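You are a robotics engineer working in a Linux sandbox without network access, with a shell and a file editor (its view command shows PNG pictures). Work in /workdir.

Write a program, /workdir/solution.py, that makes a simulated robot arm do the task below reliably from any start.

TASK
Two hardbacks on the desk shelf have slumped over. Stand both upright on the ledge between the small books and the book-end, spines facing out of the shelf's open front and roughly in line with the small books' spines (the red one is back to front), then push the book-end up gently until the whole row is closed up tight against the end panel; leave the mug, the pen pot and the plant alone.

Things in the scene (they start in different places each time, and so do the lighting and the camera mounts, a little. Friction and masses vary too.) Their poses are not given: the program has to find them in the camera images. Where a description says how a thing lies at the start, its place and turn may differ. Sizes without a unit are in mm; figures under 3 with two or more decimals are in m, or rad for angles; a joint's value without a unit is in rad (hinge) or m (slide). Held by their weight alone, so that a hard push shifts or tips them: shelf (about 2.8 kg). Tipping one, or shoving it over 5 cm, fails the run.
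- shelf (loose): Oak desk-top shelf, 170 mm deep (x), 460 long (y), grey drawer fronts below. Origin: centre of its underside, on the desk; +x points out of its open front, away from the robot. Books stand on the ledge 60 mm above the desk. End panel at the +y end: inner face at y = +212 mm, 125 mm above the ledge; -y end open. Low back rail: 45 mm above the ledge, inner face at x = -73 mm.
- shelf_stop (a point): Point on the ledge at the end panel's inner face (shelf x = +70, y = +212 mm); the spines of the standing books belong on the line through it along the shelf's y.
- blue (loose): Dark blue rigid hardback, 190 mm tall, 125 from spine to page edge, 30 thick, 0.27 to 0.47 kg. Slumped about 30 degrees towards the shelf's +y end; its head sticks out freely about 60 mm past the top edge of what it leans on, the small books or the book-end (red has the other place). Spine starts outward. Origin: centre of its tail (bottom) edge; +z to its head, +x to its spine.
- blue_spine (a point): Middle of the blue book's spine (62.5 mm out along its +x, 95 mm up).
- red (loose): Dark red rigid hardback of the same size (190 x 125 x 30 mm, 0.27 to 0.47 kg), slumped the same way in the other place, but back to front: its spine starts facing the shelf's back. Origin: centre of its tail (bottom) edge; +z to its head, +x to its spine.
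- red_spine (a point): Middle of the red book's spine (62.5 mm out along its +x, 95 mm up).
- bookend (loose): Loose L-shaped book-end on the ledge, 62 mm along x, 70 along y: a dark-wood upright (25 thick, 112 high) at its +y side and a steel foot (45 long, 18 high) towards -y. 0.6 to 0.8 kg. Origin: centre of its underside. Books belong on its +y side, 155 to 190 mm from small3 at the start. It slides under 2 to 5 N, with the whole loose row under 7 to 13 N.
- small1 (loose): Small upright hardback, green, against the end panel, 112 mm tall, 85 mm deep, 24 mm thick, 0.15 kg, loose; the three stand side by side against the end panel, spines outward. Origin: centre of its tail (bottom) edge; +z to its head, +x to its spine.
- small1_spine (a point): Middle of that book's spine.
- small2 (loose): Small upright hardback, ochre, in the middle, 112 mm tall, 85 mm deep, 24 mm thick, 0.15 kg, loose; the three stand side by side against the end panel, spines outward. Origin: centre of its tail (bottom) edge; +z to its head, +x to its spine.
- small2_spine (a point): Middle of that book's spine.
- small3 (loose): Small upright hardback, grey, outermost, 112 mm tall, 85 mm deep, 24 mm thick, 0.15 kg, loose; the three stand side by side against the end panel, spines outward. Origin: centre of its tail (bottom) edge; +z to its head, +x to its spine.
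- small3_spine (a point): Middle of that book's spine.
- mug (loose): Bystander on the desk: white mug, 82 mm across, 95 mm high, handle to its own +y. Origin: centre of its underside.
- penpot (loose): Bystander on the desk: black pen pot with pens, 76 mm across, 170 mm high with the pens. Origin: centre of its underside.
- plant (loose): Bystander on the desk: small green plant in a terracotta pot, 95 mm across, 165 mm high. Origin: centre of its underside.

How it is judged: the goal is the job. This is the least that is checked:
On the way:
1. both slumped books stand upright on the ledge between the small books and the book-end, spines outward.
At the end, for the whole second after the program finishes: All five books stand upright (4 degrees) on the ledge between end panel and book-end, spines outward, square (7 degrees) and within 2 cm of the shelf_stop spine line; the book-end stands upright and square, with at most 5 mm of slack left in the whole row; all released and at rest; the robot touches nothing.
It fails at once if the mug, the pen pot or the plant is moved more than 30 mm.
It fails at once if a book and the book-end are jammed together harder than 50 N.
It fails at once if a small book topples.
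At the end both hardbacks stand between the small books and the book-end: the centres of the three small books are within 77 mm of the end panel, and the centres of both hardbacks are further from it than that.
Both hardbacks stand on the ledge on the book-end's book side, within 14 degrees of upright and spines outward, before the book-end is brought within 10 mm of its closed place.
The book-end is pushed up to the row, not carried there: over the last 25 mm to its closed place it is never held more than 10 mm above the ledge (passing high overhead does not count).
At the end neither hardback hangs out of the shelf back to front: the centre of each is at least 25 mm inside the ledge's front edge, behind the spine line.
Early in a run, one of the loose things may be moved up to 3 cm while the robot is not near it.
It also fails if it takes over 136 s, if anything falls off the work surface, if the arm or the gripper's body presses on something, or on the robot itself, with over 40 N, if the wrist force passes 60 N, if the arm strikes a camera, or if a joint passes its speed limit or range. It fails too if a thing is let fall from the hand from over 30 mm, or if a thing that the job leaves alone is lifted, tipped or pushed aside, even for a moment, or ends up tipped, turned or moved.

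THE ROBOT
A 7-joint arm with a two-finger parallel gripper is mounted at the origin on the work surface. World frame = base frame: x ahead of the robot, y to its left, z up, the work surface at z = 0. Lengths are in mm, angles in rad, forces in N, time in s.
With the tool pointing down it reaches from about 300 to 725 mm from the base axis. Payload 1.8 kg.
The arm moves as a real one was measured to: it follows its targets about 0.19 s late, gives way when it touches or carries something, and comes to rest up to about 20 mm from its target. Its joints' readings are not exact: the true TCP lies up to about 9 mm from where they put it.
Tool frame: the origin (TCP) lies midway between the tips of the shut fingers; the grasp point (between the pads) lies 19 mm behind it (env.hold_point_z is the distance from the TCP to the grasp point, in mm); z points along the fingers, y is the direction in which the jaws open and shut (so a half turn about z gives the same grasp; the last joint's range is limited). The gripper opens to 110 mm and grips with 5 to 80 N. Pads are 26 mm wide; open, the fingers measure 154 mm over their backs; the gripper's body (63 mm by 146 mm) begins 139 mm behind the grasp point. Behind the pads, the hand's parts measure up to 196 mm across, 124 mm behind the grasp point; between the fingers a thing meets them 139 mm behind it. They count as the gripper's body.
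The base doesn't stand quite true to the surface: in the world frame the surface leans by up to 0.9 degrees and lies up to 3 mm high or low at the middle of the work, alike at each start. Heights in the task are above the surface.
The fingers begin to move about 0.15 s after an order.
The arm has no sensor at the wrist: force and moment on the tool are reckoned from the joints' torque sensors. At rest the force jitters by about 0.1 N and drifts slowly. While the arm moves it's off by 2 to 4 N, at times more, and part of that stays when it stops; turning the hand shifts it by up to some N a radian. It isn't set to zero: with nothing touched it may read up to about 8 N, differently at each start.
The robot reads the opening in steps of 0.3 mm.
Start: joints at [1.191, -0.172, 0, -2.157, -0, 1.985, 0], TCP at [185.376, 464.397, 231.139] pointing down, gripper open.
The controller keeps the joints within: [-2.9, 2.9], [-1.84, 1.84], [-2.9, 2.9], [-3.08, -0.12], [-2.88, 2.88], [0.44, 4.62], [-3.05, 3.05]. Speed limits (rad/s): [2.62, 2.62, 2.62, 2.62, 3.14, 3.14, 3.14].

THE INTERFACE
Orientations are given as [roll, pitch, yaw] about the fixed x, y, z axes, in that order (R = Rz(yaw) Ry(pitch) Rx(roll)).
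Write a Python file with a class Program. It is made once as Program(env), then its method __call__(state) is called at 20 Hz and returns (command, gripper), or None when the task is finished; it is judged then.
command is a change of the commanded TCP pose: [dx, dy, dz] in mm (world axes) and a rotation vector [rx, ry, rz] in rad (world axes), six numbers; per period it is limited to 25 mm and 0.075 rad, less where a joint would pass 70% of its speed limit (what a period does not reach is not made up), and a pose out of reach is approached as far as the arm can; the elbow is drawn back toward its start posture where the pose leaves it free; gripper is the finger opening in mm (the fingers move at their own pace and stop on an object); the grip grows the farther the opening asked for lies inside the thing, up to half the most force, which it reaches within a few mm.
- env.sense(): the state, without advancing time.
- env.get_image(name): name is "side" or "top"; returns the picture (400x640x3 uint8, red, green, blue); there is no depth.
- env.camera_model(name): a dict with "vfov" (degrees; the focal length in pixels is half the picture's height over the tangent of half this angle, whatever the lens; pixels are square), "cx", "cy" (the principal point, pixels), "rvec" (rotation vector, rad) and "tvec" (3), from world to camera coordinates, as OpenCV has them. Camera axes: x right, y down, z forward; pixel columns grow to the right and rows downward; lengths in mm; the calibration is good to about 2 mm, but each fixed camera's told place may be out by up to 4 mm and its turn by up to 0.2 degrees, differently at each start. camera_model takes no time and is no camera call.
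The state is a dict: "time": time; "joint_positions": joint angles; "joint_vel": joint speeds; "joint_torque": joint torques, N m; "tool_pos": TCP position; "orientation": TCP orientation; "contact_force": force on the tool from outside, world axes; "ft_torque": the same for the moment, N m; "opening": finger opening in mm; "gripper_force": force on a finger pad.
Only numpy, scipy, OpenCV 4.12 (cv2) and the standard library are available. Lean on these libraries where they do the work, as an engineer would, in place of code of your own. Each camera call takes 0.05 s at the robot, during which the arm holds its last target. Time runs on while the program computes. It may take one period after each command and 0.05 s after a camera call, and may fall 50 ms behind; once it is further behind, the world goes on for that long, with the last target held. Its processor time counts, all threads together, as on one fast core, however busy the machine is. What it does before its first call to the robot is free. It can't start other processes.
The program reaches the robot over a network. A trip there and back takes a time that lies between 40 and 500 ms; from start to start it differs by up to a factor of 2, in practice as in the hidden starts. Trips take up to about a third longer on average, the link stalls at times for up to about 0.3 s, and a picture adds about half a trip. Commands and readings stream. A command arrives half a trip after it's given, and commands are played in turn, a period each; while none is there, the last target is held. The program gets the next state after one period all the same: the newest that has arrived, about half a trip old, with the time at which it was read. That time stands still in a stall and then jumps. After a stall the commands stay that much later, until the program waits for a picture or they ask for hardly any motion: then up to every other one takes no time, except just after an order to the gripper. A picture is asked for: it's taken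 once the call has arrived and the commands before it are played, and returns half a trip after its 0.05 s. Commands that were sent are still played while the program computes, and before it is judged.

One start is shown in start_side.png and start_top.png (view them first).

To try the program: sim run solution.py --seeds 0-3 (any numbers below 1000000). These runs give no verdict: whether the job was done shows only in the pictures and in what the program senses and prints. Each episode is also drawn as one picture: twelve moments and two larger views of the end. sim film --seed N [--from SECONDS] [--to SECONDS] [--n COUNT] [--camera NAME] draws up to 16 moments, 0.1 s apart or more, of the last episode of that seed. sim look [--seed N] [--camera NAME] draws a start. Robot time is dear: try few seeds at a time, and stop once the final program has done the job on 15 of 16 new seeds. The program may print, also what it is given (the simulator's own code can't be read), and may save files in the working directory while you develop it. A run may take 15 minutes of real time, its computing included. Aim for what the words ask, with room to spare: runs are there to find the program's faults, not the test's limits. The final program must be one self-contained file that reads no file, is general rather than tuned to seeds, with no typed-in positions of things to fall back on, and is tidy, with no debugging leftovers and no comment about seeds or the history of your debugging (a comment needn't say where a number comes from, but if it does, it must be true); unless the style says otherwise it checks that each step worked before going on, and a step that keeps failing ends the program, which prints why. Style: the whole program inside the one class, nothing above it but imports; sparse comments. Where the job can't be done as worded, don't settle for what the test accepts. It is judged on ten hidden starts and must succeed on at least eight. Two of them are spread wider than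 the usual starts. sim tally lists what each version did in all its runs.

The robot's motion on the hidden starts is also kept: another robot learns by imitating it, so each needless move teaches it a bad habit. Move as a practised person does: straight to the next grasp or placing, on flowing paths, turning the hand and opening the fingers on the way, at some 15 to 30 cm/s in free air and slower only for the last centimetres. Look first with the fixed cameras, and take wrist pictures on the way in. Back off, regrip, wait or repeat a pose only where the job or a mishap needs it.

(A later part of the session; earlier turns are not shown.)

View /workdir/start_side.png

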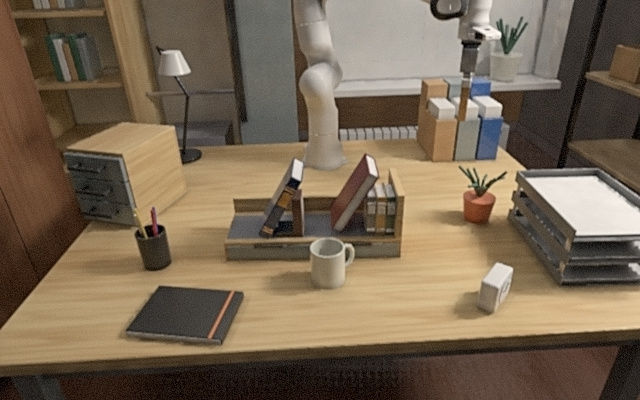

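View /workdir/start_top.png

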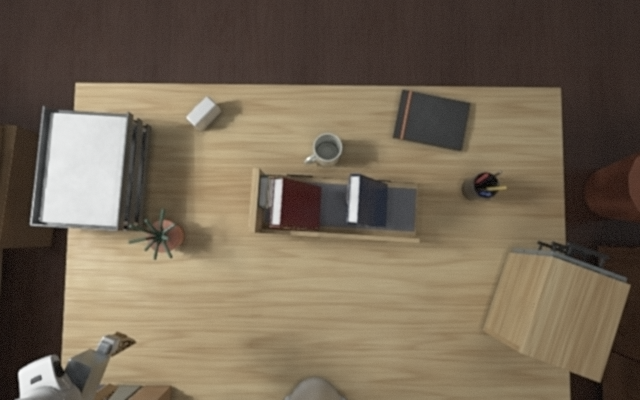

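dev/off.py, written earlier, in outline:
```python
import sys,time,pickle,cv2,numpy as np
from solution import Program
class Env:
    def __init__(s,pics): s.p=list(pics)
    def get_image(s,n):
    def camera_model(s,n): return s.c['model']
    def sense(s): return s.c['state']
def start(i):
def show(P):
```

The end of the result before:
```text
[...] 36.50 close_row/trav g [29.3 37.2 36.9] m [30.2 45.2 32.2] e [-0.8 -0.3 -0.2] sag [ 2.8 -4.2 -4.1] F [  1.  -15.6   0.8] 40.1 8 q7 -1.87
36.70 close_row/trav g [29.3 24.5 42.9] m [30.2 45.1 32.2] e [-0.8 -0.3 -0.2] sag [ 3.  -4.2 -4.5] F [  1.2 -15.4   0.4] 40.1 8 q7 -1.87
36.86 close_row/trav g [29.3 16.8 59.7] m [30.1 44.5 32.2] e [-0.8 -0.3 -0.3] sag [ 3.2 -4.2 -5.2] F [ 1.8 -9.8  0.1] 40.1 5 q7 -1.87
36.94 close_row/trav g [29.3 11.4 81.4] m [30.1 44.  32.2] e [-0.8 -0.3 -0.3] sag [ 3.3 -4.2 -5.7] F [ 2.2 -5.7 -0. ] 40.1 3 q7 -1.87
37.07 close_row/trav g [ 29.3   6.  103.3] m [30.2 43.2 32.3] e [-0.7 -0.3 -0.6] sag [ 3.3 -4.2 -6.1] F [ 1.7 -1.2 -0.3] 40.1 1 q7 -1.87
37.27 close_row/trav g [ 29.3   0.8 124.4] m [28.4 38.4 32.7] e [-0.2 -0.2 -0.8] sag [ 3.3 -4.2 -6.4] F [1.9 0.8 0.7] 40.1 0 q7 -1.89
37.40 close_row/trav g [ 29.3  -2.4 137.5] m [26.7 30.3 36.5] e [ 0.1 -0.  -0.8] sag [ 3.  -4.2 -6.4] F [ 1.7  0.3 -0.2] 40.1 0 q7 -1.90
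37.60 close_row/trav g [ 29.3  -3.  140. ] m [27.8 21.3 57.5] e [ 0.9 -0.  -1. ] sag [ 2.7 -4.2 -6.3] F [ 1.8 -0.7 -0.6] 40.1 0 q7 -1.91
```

View /workdir/pics/film_24_3.png

```bash
cd /workdir; cat > dev/lk.py <<'E'
import sys; sys.path.insert(0,'/workdir/dev')
from off import *
log,looks=pickle.load(open(f'/workdir/data/r{sys.argv[1]}.pkl','rb')); R=[]
for l in looks[1:]:
    P=Program(Env(l['pics'])); P.x=l['x']; P.spine=l['spine']
    R+=[draw(P,P.picture(p['name']),w=100,h=80,z=170) for p in l['pics']]
while len(R)%3: R.append(R[0]*0)
cv2.imwrite('/tmp/z3.png',cv2.vconcat([cv2.hconcat(R[i:i+3]) for i in range(0,len(R),3)]))
E
python3 dev/lk.py 3
```

View /tmp/z3.png

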